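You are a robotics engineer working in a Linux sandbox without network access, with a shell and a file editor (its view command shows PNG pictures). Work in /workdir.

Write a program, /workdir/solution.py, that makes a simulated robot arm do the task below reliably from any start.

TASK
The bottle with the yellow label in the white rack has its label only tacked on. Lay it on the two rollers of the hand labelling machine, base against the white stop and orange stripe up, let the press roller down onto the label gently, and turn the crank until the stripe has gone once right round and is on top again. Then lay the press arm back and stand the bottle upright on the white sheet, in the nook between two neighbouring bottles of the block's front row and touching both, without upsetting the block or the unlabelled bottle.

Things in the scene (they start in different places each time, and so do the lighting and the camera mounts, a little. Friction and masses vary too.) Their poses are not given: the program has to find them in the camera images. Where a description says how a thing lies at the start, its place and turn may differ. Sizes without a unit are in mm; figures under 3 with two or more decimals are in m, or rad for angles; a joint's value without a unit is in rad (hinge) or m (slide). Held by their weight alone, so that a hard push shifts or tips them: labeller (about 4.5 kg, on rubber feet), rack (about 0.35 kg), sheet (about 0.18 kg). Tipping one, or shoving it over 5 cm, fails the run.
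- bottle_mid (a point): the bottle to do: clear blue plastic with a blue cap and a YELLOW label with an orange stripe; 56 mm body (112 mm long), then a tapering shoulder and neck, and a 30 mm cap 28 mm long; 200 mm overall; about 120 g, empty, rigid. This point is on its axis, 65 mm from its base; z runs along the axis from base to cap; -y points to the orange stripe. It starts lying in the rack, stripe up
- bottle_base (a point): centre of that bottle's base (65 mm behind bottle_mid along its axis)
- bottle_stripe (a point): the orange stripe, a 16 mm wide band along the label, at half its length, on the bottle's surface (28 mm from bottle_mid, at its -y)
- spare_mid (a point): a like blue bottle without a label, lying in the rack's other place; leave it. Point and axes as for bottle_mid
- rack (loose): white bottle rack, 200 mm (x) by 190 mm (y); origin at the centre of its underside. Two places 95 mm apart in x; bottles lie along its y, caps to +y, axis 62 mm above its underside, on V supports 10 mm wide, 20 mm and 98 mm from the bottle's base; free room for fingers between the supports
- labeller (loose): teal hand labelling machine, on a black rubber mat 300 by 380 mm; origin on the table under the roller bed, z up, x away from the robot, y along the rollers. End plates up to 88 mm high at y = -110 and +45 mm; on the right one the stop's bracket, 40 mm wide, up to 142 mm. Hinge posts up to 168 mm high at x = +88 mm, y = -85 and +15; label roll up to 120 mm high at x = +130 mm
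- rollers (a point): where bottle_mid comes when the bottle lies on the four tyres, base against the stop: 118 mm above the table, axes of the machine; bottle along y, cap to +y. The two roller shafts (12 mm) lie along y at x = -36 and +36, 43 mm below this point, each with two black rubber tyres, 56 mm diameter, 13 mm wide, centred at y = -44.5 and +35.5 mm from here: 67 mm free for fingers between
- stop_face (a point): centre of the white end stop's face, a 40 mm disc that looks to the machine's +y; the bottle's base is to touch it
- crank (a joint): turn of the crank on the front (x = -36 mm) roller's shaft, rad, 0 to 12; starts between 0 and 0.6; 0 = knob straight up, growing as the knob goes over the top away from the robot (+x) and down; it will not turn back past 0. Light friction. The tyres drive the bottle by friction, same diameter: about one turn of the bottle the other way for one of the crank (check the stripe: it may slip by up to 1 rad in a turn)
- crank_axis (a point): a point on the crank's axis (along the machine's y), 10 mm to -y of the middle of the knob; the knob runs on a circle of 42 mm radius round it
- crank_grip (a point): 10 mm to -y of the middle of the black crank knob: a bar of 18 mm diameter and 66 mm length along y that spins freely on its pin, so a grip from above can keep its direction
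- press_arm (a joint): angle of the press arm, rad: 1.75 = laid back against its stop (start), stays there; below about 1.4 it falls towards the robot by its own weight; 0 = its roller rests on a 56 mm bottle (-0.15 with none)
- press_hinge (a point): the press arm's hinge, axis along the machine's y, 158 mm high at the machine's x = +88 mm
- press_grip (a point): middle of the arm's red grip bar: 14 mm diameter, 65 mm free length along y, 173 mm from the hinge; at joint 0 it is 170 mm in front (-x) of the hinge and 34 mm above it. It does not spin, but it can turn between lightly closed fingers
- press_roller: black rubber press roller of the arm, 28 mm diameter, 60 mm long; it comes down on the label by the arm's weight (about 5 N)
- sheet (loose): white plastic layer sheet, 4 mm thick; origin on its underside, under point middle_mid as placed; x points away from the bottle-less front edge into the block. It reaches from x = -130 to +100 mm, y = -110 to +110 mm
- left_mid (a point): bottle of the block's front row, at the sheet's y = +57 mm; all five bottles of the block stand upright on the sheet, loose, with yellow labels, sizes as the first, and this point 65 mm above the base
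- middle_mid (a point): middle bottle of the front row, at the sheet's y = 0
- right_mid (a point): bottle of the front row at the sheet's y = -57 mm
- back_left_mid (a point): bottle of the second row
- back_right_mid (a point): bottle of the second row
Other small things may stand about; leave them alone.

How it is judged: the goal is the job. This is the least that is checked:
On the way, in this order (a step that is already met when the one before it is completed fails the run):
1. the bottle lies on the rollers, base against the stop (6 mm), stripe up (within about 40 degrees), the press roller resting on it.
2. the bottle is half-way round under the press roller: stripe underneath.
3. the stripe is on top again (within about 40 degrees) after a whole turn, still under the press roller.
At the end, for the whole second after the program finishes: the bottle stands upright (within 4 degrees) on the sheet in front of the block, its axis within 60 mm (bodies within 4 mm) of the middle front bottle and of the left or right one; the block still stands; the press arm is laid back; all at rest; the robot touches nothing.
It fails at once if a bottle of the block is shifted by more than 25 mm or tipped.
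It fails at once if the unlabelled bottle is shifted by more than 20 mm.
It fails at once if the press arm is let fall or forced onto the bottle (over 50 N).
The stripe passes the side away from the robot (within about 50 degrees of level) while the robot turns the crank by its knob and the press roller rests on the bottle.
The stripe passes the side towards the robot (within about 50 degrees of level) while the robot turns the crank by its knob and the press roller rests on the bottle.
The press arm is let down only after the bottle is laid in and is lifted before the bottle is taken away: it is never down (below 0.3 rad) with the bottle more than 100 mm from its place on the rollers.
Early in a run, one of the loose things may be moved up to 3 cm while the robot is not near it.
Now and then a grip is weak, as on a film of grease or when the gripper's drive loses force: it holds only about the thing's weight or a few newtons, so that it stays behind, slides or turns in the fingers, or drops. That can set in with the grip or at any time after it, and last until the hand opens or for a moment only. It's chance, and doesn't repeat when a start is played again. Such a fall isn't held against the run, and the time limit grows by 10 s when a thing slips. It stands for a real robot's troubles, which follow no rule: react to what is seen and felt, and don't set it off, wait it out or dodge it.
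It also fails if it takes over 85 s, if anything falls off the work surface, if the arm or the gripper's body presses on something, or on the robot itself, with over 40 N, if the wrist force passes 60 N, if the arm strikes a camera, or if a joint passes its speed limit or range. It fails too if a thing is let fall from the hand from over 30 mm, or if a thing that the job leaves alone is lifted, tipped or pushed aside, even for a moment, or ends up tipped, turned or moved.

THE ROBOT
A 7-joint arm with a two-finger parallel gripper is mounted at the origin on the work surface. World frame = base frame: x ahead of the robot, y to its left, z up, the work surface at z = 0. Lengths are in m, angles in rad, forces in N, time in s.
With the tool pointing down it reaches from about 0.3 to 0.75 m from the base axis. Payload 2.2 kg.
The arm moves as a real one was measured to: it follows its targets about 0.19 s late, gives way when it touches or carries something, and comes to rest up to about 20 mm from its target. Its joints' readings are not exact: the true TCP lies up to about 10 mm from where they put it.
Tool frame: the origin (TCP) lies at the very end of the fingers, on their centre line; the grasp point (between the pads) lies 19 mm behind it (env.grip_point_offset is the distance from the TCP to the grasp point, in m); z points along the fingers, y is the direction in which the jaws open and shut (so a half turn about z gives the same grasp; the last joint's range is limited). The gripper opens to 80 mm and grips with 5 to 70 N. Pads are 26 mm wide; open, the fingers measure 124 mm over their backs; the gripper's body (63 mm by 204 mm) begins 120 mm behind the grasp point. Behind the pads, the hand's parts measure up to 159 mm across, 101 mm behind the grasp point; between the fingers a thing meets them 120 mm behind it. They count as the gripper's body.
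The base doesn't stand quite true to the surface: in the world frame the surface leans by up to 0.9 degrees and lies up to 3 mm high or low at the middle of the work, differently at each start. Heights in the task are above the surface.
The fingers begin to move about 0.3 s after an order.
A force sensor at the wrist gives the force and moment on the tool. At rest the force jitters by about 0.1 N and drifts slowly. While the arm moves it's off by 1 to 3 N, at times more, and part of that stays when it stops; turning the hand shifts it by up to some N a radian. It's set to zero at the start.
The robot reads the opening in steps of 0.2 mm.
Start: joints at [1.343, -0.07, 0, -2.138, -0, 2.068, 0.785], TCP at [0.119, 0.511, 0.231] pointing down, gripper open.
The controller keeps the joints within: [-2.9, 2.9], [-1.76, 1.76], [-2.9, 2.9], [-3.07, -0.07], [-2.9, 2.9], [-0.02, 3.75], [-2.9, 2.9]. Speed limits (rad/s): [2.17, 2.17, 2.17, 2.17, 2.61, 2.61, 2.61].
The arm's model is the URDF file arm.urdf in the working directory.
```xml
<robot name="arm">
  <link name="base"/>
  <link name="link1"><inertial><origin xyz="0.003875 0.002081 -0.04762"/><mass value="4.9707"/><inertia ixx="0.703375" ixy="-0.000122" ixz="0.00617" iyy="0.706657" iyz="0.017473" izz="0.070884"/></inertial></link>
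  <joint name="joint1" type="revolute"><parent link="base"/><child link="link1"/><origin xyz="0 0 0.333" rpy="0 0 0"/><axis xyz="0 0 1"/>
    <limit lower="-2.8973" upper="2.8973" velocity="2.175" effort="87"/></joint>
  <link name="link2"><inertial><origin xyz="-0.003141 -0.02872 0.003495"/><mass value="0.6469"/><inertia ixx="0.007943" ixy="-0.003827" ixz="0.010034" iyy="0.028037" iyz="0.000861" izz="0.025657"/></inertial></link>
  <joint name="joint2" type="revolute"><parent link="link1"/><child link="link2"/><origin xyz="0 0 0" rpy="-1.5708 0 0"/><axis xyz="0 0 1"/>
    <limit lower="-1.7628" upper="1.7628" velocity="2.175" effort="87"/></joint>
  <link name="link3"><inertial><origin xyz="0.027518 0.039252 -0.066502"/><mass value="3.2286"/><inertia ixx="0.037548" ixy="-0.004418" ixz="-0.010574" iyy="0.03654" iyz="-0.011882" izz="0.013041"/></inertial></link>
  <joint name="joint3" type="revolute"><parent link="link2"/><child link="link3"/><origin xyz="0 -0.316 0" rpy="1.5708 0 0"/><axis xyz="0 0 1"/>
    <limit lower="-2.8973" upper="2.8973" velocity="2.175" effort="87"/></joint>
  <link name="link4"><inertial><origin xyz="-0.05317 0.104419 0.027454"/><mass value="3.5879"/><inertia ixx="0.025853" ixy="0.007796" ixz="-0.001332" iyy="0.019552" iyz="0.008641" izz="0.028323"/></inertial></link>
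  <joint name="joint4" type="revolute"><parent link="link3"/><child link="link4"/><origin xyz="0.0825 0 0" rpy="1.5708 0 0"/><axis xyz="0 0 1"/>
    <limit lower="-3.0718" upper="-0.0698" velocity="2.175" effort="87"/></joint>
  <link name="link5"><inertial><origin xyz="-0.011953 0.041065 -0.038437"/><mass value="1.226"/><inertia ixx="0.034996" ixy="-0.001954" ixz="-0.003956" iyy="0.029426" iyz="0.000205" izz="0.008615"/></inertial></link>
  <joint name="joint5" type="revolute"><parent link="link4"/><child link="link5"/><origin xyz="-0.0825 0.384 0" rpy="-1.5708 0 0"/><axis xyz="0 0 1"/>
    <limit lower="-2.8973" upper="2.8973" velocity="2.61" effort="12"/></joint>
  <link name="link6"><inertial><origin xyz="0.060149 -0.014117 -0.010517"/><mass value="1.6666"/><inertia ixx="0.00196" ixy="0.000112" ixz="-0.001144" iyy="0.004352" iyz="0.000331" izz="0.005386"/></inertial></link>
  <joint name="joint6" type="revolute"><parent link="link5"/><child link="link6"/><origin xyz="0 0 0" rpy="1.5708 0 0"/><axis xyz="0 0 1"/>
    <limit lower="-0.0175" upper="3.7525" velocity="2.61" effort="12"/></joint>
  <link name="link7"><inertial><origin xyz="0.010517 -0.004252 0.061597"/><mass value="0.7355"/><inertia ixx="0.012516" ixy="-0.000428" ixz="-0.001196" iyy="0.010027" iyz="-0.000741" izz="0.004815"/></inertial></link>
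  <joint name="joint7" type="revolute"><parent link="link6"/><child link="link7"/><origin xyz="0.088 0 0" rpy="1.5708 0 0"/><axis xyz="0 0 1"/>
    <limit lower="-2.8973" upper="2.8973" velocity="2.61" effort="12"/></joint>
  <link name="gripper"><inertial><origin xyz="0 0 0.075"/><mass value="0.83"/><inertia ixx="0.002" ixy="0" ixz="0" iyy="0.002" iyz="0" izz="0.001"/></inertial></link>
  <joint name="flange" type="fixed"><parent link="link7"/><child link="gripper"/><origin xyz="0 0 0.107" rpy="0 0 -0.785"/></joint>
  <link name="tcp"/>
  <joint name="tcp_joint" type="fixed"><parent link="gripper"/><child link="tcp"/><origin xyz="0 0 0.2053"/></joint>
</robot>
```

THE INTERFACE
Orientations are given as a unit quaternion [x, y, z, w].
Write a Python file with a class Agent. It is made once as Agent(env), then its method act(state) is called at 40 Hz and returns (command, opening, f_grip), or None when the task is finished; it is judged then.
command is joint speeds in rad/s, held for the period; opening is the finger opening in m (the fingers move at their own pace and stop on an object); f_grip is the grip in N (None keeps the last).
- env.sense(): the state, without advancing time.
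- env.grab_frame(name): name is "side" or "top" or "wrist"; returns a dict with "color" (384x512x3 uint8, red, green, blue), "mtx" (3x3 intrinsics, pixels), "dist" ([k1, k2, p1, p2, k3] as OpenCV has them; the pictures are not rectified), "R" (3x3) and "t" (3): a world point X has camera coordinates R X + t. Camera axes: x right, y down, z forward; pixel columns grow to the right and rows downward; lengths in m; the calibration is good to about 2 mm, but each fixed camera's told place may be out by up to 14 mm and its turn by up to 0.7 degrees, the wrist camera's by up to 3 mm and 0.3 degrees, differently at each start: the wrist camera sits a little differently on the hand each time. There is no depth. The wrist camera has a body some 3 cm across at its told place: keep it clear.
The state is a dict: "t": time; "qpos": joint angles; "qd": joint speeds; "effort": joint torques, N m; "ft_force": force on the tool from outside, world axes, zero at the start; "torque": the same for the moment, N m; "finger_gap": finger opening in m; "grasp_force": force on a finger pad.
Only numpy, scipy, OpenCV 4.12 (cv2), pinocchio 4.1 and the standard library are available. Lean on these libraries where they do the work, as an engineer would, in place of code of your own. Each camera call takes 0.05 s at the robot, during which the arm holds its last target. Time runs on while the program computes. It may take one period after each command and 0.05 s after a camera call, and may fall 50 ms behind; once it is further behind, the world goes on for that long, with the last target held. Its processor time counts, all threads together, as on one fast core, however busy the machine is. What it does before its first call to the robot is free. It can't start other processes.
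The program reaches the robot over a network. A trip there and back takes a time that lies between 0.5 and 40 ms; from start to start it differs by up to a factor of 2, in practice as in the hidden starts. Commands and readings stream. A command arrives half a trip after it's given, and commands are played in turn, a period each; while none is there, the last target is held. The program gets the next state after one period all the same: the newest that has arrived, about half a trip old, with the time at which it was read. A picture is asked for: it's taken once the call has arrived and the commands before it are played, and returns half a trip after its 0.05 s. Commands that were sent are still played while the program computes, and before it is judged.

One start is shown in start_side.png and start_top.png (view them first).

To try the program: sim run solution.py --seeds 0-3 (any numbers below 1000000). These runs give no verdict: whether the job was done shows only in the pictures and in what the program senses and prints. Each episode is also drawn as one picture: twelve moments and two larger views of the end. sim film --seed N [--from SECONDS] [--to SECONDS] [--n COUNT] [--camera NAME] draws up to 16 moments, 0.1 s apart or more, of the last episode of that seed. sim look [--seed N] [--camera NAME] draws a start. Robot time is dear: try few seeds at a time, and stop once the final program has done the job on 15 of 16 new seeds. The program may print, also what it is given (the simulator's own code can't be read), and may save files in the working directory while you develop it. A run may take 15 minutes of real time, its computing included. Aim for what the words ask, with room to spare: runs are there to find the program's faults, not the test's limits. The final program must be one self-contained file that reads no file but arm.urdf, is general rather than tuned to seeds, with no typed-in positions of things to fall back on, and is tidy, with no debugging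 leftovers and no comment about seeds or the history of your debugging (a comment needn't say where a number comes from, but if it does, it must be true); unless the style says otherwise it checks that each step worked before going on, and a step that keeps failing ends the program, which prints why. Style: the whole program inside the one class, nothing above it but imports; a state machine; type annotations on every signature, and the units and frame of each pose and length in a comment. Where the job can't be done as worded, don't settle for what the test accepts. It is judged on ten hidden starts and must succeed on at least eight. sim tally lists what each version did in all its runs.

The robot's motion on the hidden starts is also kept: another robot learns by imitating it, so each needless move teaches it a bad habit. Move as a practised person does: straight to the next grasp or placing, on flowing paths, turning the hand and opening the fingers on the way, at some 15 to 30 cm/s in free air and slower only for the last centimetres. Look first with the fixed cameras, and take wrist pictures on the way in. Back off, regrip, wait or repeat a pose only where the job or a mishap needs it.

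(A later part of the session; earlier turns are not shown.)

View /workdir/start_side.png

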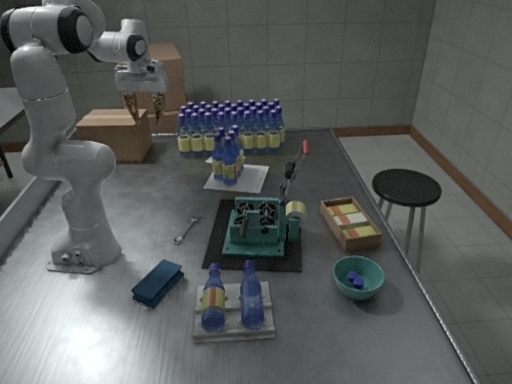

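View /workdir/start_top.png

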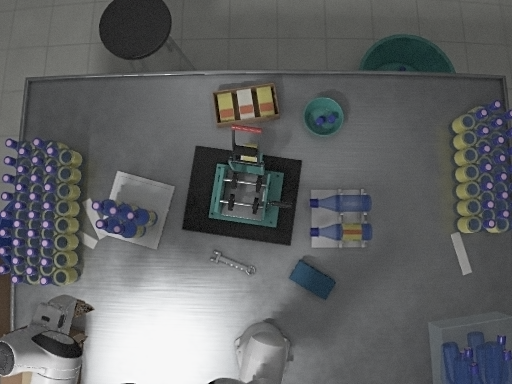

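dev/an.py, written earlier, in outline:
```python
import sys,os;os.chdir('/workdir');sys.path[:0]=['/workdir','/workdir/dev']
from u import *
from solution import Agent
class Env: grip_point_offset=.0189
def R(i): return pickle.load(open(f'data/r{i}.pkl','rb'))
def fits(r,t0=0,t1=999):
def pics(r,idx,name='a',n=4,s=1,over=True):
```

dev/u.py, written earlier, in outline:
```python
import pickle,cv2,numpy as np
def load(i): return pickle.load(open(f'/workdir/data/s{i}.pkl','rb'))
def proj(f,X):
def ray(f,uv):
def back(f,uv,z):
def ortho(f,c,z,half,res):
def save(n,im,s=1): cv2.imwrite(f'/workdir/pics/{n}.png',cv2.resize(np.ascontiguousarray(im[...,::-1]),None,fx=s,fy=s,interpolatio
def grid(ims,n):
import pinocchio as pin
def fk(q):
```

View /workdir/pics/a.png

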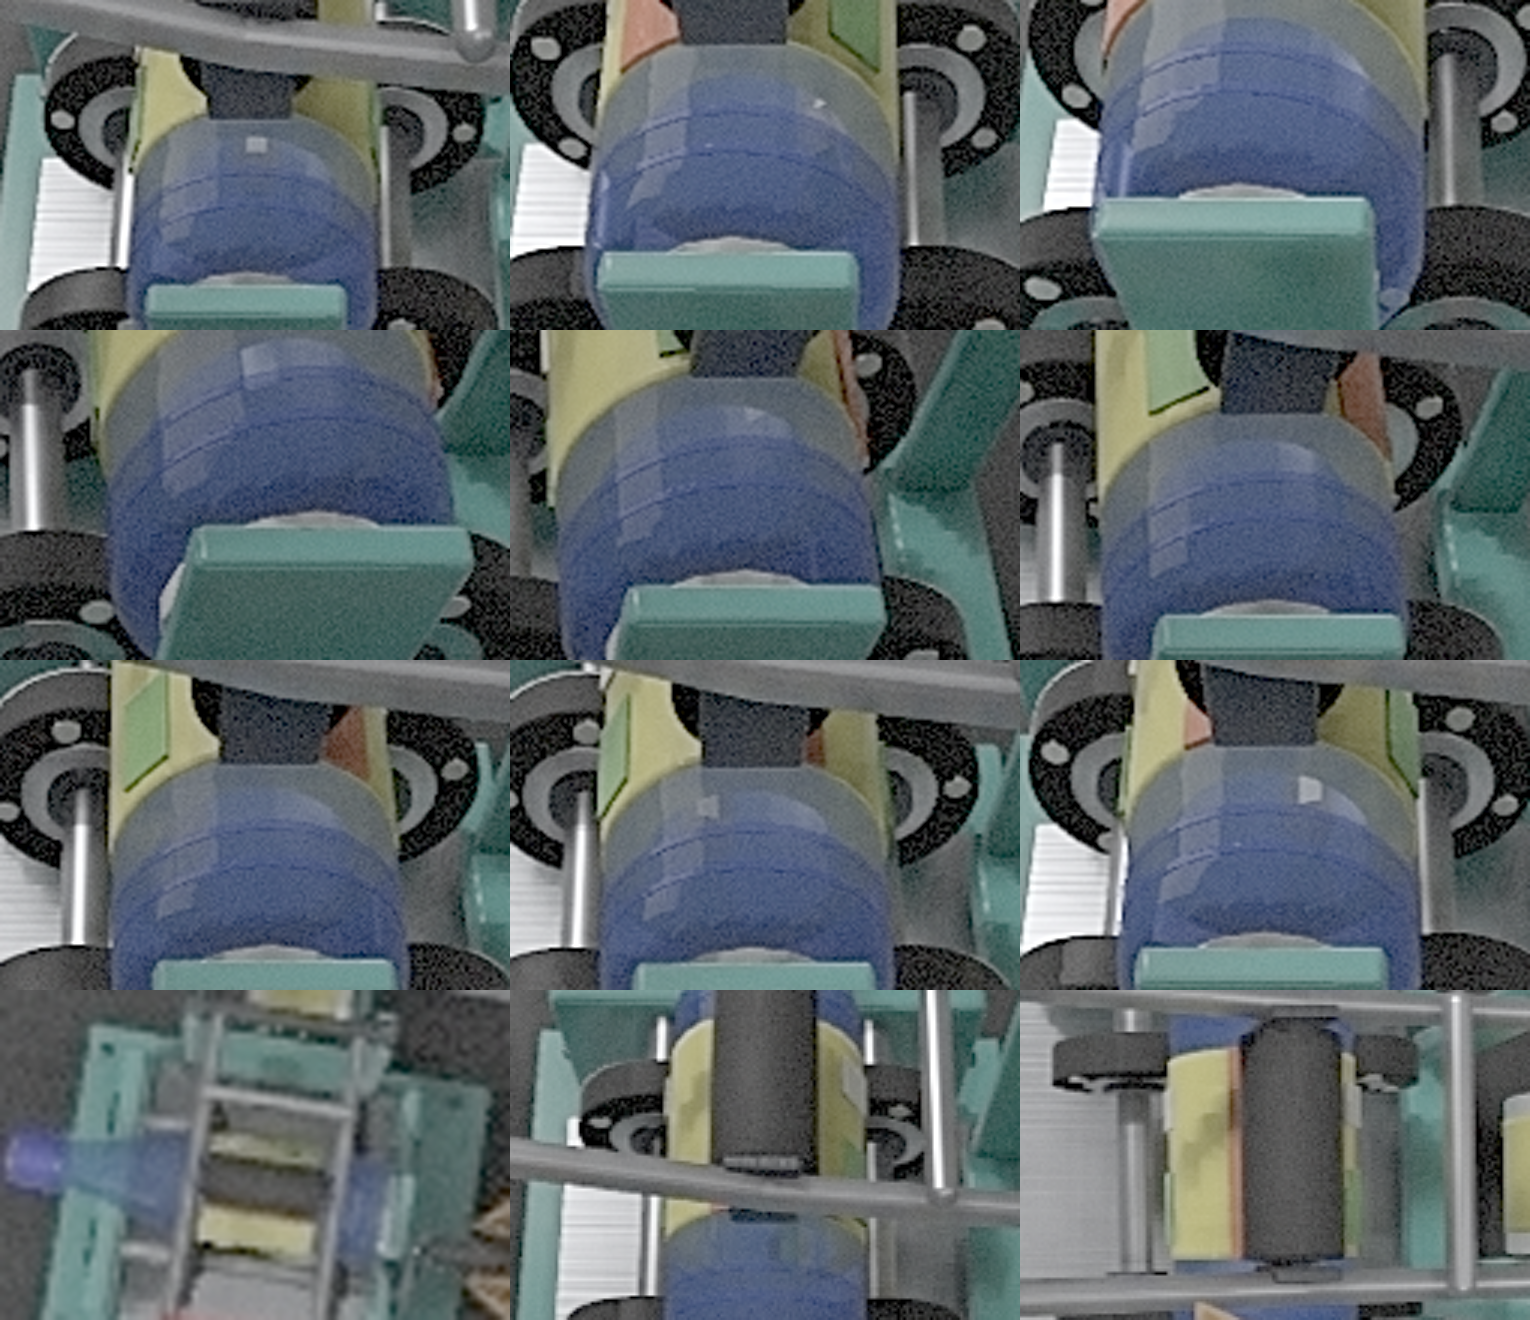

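```bash
cd /workdir/dev; cat > id2.py <<'E'
from an import *
from u import _m,_D,_f
from scipy.optimize import least_squares
from scipy.signal import lfilter
r=R(int(sys.argv[1]))
L=r['L'];G=lambda k:np.array([l[k] for l in L]);t=G('t');q=G('qpos');qd=G('qd');ef=G('effort');qt=q[0]+np.cumsum(G('cmd'),0)*.025
gr=np.array([pin.computeGeneralizedGravity(_m,_D,x).copy() for x in q]);J=np.array([pin.computeFrameJacobian(_m,_D,x,_f,pin.LOCAL_WORLD_ALIGNED).copy() for x in q])
ok=np.convolve(np.r_[np.diff(t)>.03,0],np.ones(17),'same')==0
def full(x):
    tt=np.arange(0,t[-1],.005);al=.005/(abs(x[26])+.005)
    Q=np.array([q[0,k]+lfilter([al],[1,al-1],np.interp(tt,t,qt[:,k])-q[0,k]) for k in range(7)])
    e=np.array([np.interp(t-x[25],tt,c) for c in Q]).T-q+x[28:35]
    w=np.r_[[x[14]]*3,[x[15]]*3]*np.einsum('nij,nj->ni',J,e)-np.r_[[x[16]]*3,[x[17]]*3]*np.einsum('nij,nj->ni',J,qd)+np.r_[0,0,x[27],0,0,0]
    return (x[:7]*e-x[7:14]*qd+np.einsum('nji,nj->ni',J,w)+x[18:25]-(ef-gr))
x0=np.r_[40,30,50,25,35,25,10,4,6,5,5,3,2,1,400,15,37,2,np.zeros(7),.08,.02,0,np.zeros(7)]
def mk(y): x=x0.copy();x[18:]=y;return x
o=least_squares(lambda y:full(mk(y))[ok].ravel(),x0[18:],loss='soft_l1',f_scale=.1,x_scale='jac');print(o.x.round(3),np.std(o.fun))
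E=full(mk(o.x));plot(t,[('res%d, qd, cmd'%j,np.c_[np.clip(E[:,j],-3,3),qd[:,j],G('cmd')[:,j]]) for j in range(7)],'a')
E
python3 id2.py 0
```

View /workdir/pics/a.png

```text
[-0.152 -0.541 -0.055  1.887  0.518  0.038  0.656  0.104 -0.    -0.607 -0.001 -0.019 -0.003 -0.027 -0.003  0.016 -0.025] 0.5883915329530823
```

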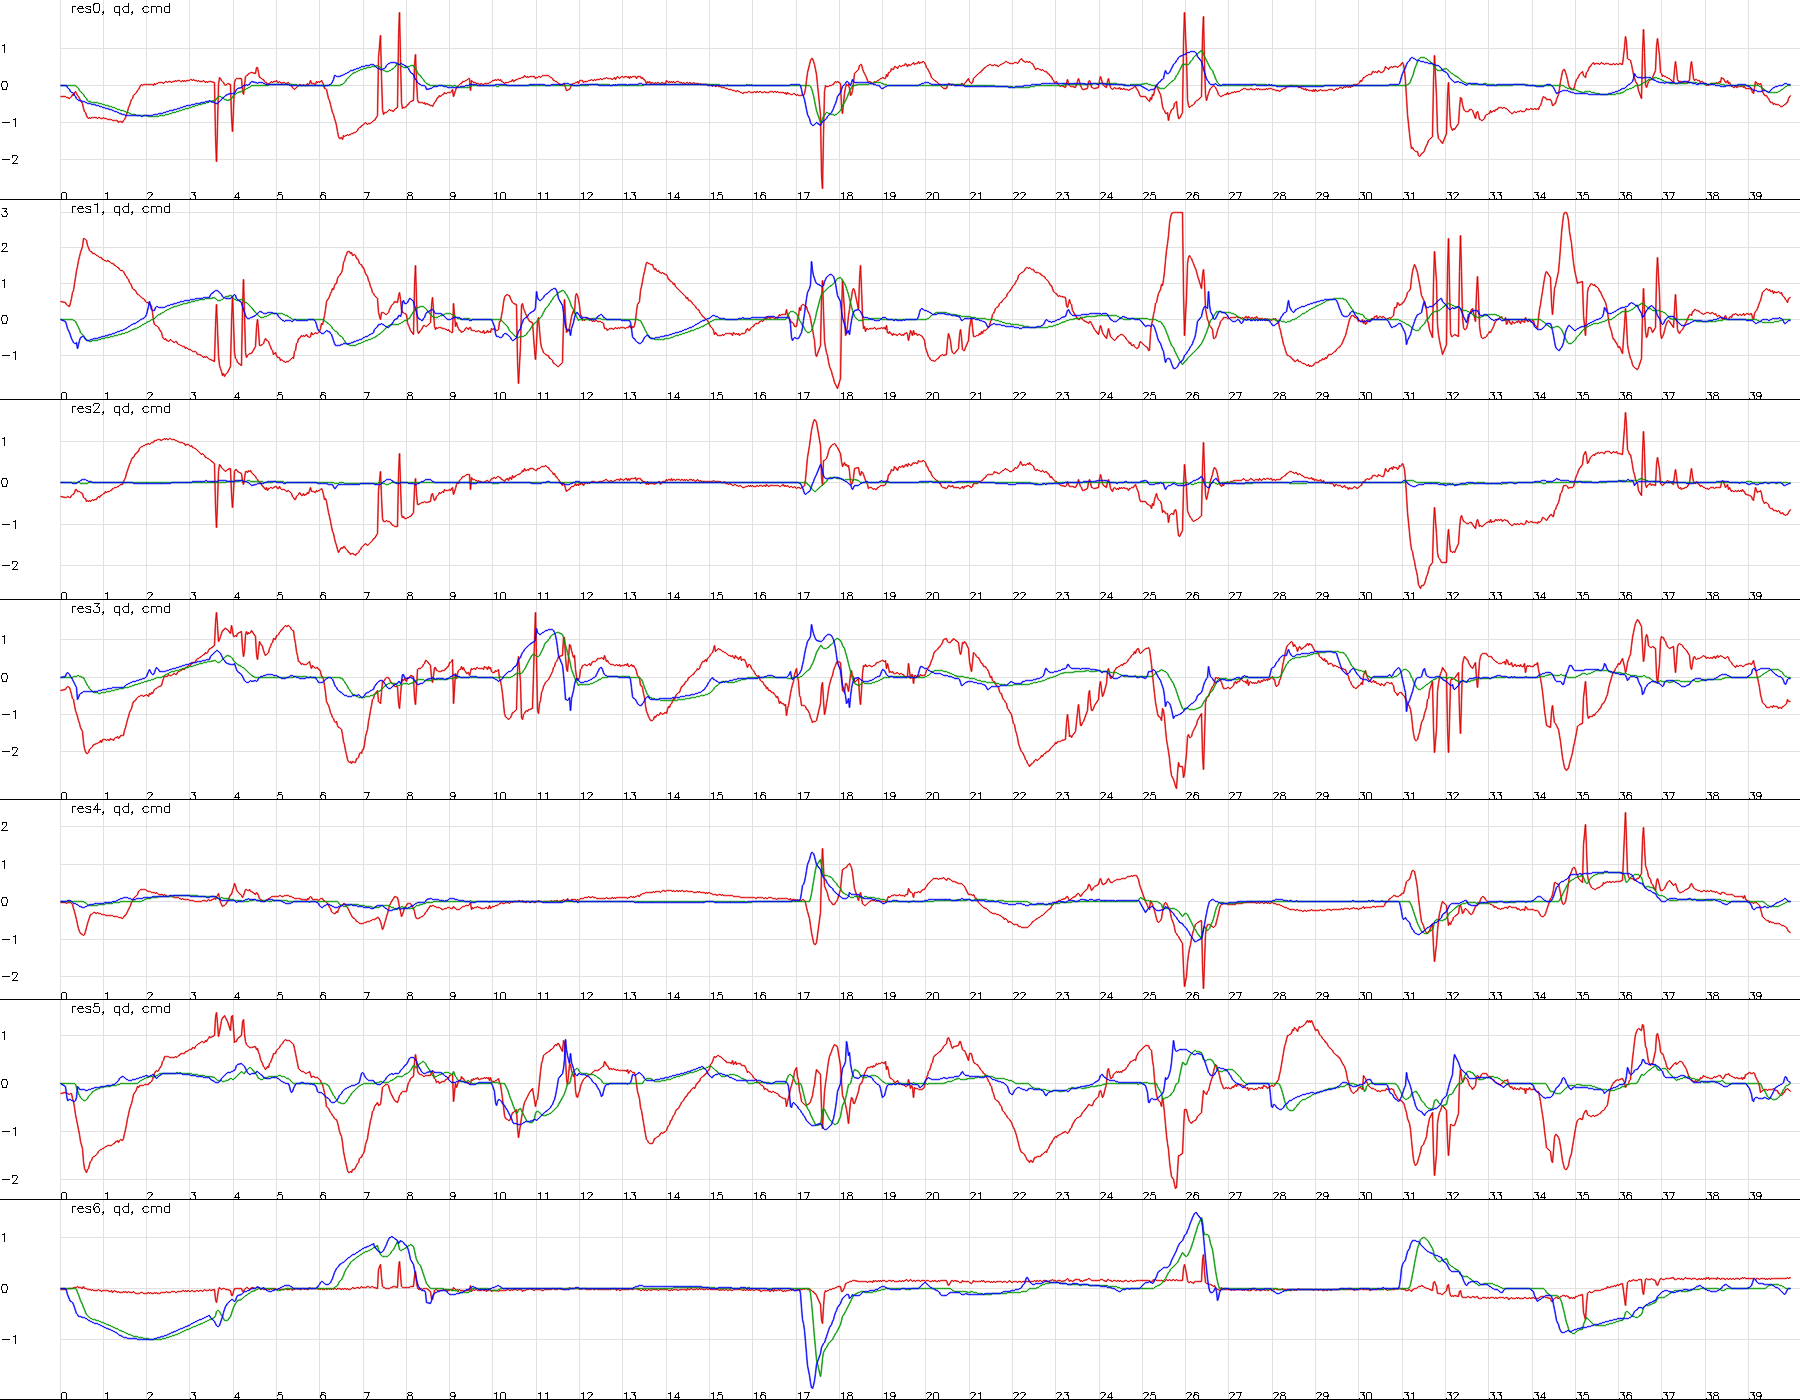

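```bash
cd /workdir/dev; sed -i 's/^r=R(int/_f=_m.getFrameId("gripper")\nr=R(int/' id2.py; cat >> id2.py <<'E'
o=least_squares(lambda y:full(y)[ok].ravel(),mk(o.x),loss='soft_l1',f_scale=.1,x_scale='jac');print(o.x.round(3),np.std(o.fun))
E
python3 id2.py 0
```

```text
[-0.058  0.155 -0.174 -0.243 -0.071 -0.051  0.001  0.1    0.002 -0.128 -0.001 -0.004  0.001  0.003  0.001 -0.001  0.002] 0.096751845993825
[ 42.584  30.722  51.506  27.756  34.591  24.745   9.766   5.439   6.479   6.732   5.683   3.06    2.021   1.074 393.76   15.927  34.387   2.071  -0.169   0.163  -0.234
  -0.269   0.003  -0.043   0.044   0.1     0.001  -0.324  -0.001  -0.005   0.001   0.004  -0.     -0.002   0.001] 0.0544882325874179
```

```bash
cd /workdir/dev; python3 - <<'E'
from an import *
r=R(0);V=r['V']
ims=[cv2.resize(V[i]['img'][190:384,150:290],None,fx=3.5,fy=3.5,interpolation=cv2.INTER_CUBIC) for i in (30,31,33,34,35,37,38,39)]
save('a',grid(ims,4))
E
```

View /workdir/pics/a.png

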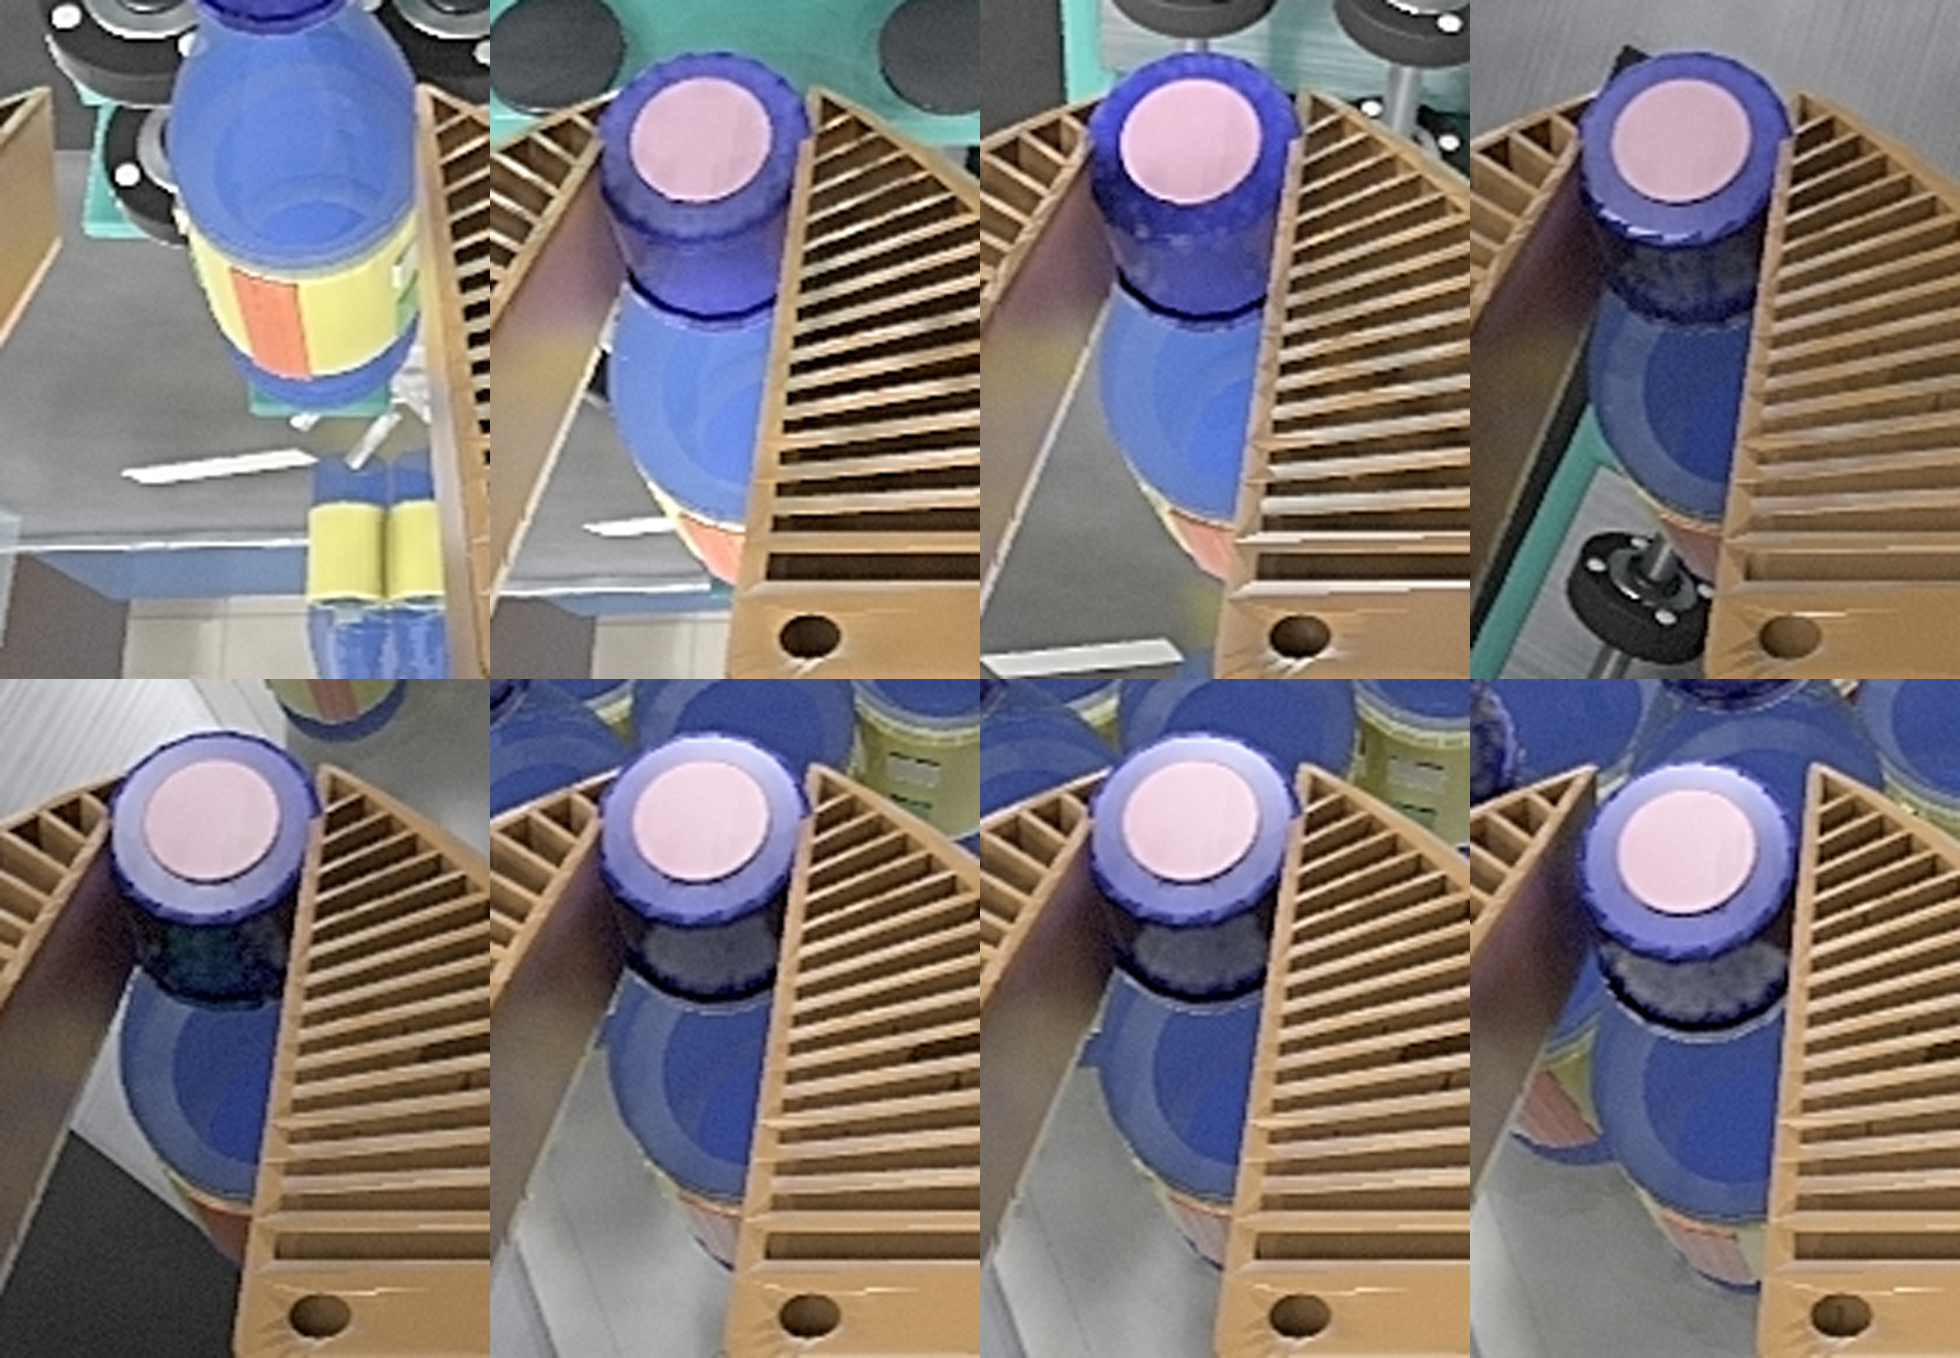

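```bash
cd /workdir/dev; python3 - <<'E'
from an import *
r=R(0)
for f in r['FIT']:
    if f['name']=='bottle' and f['v'] in (3,4):
        v=r['V'][f['v']];view=a.View(v['img'],pin.SE3(f['cam']),v['mtx'],v['dist'],np.zeros((384,512),np.uint8));p=a.nudged(pin.SE3(f['pose']),f['step'])
        eye=p.actInv(view.camera.translation);u=np.array([eye[2],0,-eye[0]]);u/=np.linalg.norm(u);out=[]
        for y in range(44,112,6):
            rr=np.arange(8,34,.25)*1e-3;e=[]
            for s in (-1,1):
                uv=a.project(view,p,np.outer(rr*s,u)+[0,y*1e-3,0]).astype(np.float32);I=cv2.remap(v['img'].astype(np.float32),uv[None],None,cv2.INTER_LINEAR)[0,:,0];e.append(rr[np.argmax(I[4:]-I[:-4])+2]*1e3)
            out.append((y,round(float(np.mean(e)),1)))
        print(out)
# overlay of press parts and knob
Y=np.array([0,1.,0]);ims=[]
def rod(c,rad,y0,y1): an=np.linspace(0,6.28,24);return np.vstack([np.c_[c[0]+rad*np.cos(an),np.full(24,y),c[2]+rad*np.sin(an)] for y in (y0,y1)])
for f in r['FIT']:
    if f['name']=='machine' and f['v'] in (11,12,13,25,26,10):
        v=r['V'][f['v']];view=a.View(v['img'],pin.SE3(f['cam']),v['mtx'],v['dist'],0);p=a.nudged(pin.SE3(f['pose']),f['step']);ang=1.75 if f['v']<12 else 0
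        im=cv2.resize(v['img'],None,fx=2,fy=2,interpolation=cv2.INTER_CUBIC)
        for V in (rod(a.bar_point(ang),.007,-.035-.048,-.035+.048),rod(a.HINGE+pin.utils.rotate('y',ang)@[-.088,0,.002],.014,-.065,-.005),rod(a.knob_point(.2 if f['v']<20 else .6),.009,-.195,-.129)):
            cv2.polylines(im,[cv2.convexHull(((a.project(view,p,V)+.5)*32-8).astype(np.int32))],True,(0,255,0),1,cv2.LINE_AA,4)
        ims.append(im[:,100:900])
save('a',grid(ims,3),.8)
L=r['L']
for l in L:
    if 38.2<l['t']<39.3 and int(l['t']*40)%4==0:
        B=pin.SE3(l['poses']['block']);h=a.forward(l['qpos']+l['je']);print(round(l['t'],2),B.actInv(h.translation)*1e3,B.actInv(l['goal'][:3,3].copy())*1e3,l['finger_gap'])
E
```

View /workdir/pics/a.png

```text
[(44, 28.2), (50, 27.2), (56, 25.5), (62, 23.8), (68, 21.9), (74, 19.8), (80, 17.6), (86, 16.1), (92, 14.4), (98, 13.1), (104, 12.5), (110, 16.0)]
[(44, 28.4), (50, 27.5), (56, 25.9), (62, 24.1), (68, 22.0), (74, 19.8), (80, 17.8), (86, 16.1), (92, 14.4), (98, 13.2), (104, 12.5), (110, 16.1)]
38.21 [-52.6485  29.3455 192.1391] [-45.9619  28.3699 189.3112] 0.026569000000000002
38.31 [-49.9847  29.0262 191.6985] [-45.9619  28.3699 189.3112] 0.026569000000000002
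38.41 [-48.0077  28.7586 190.6302] [-45.9619  28.3699 189.3112] 0.026569000000000002
38.51 [-47.523   28.4919 190.3071] [-45.9619  28.3699 189.3112] 0.026569000000000002
38.61 [-47.4865  28.5078 190.2567] [-45.9619  28.3699 189.3112] 0.026569000000000002
38.71 [-47.3691  28.4368 190.3318] [-45.9619  28.3699 189.3112] 0.026569000000000002
38.81 [-47.1213  28.3629 190.3329] [-45.9619  28.3699 189.3112] 0.026569000000000002
38.91 [-46.9582  28.2782 190.336 ] [-45.9619  28.3699 189.3112] 0.028851
39.11 [-45.2123  27.5736 190.5567] [-57.6172  34.7372 202.5465] 0.044662
39.21 [-45.1895  27.5175 190.7342] [-66.9414  39.8311 213.1348] 0.045803
```

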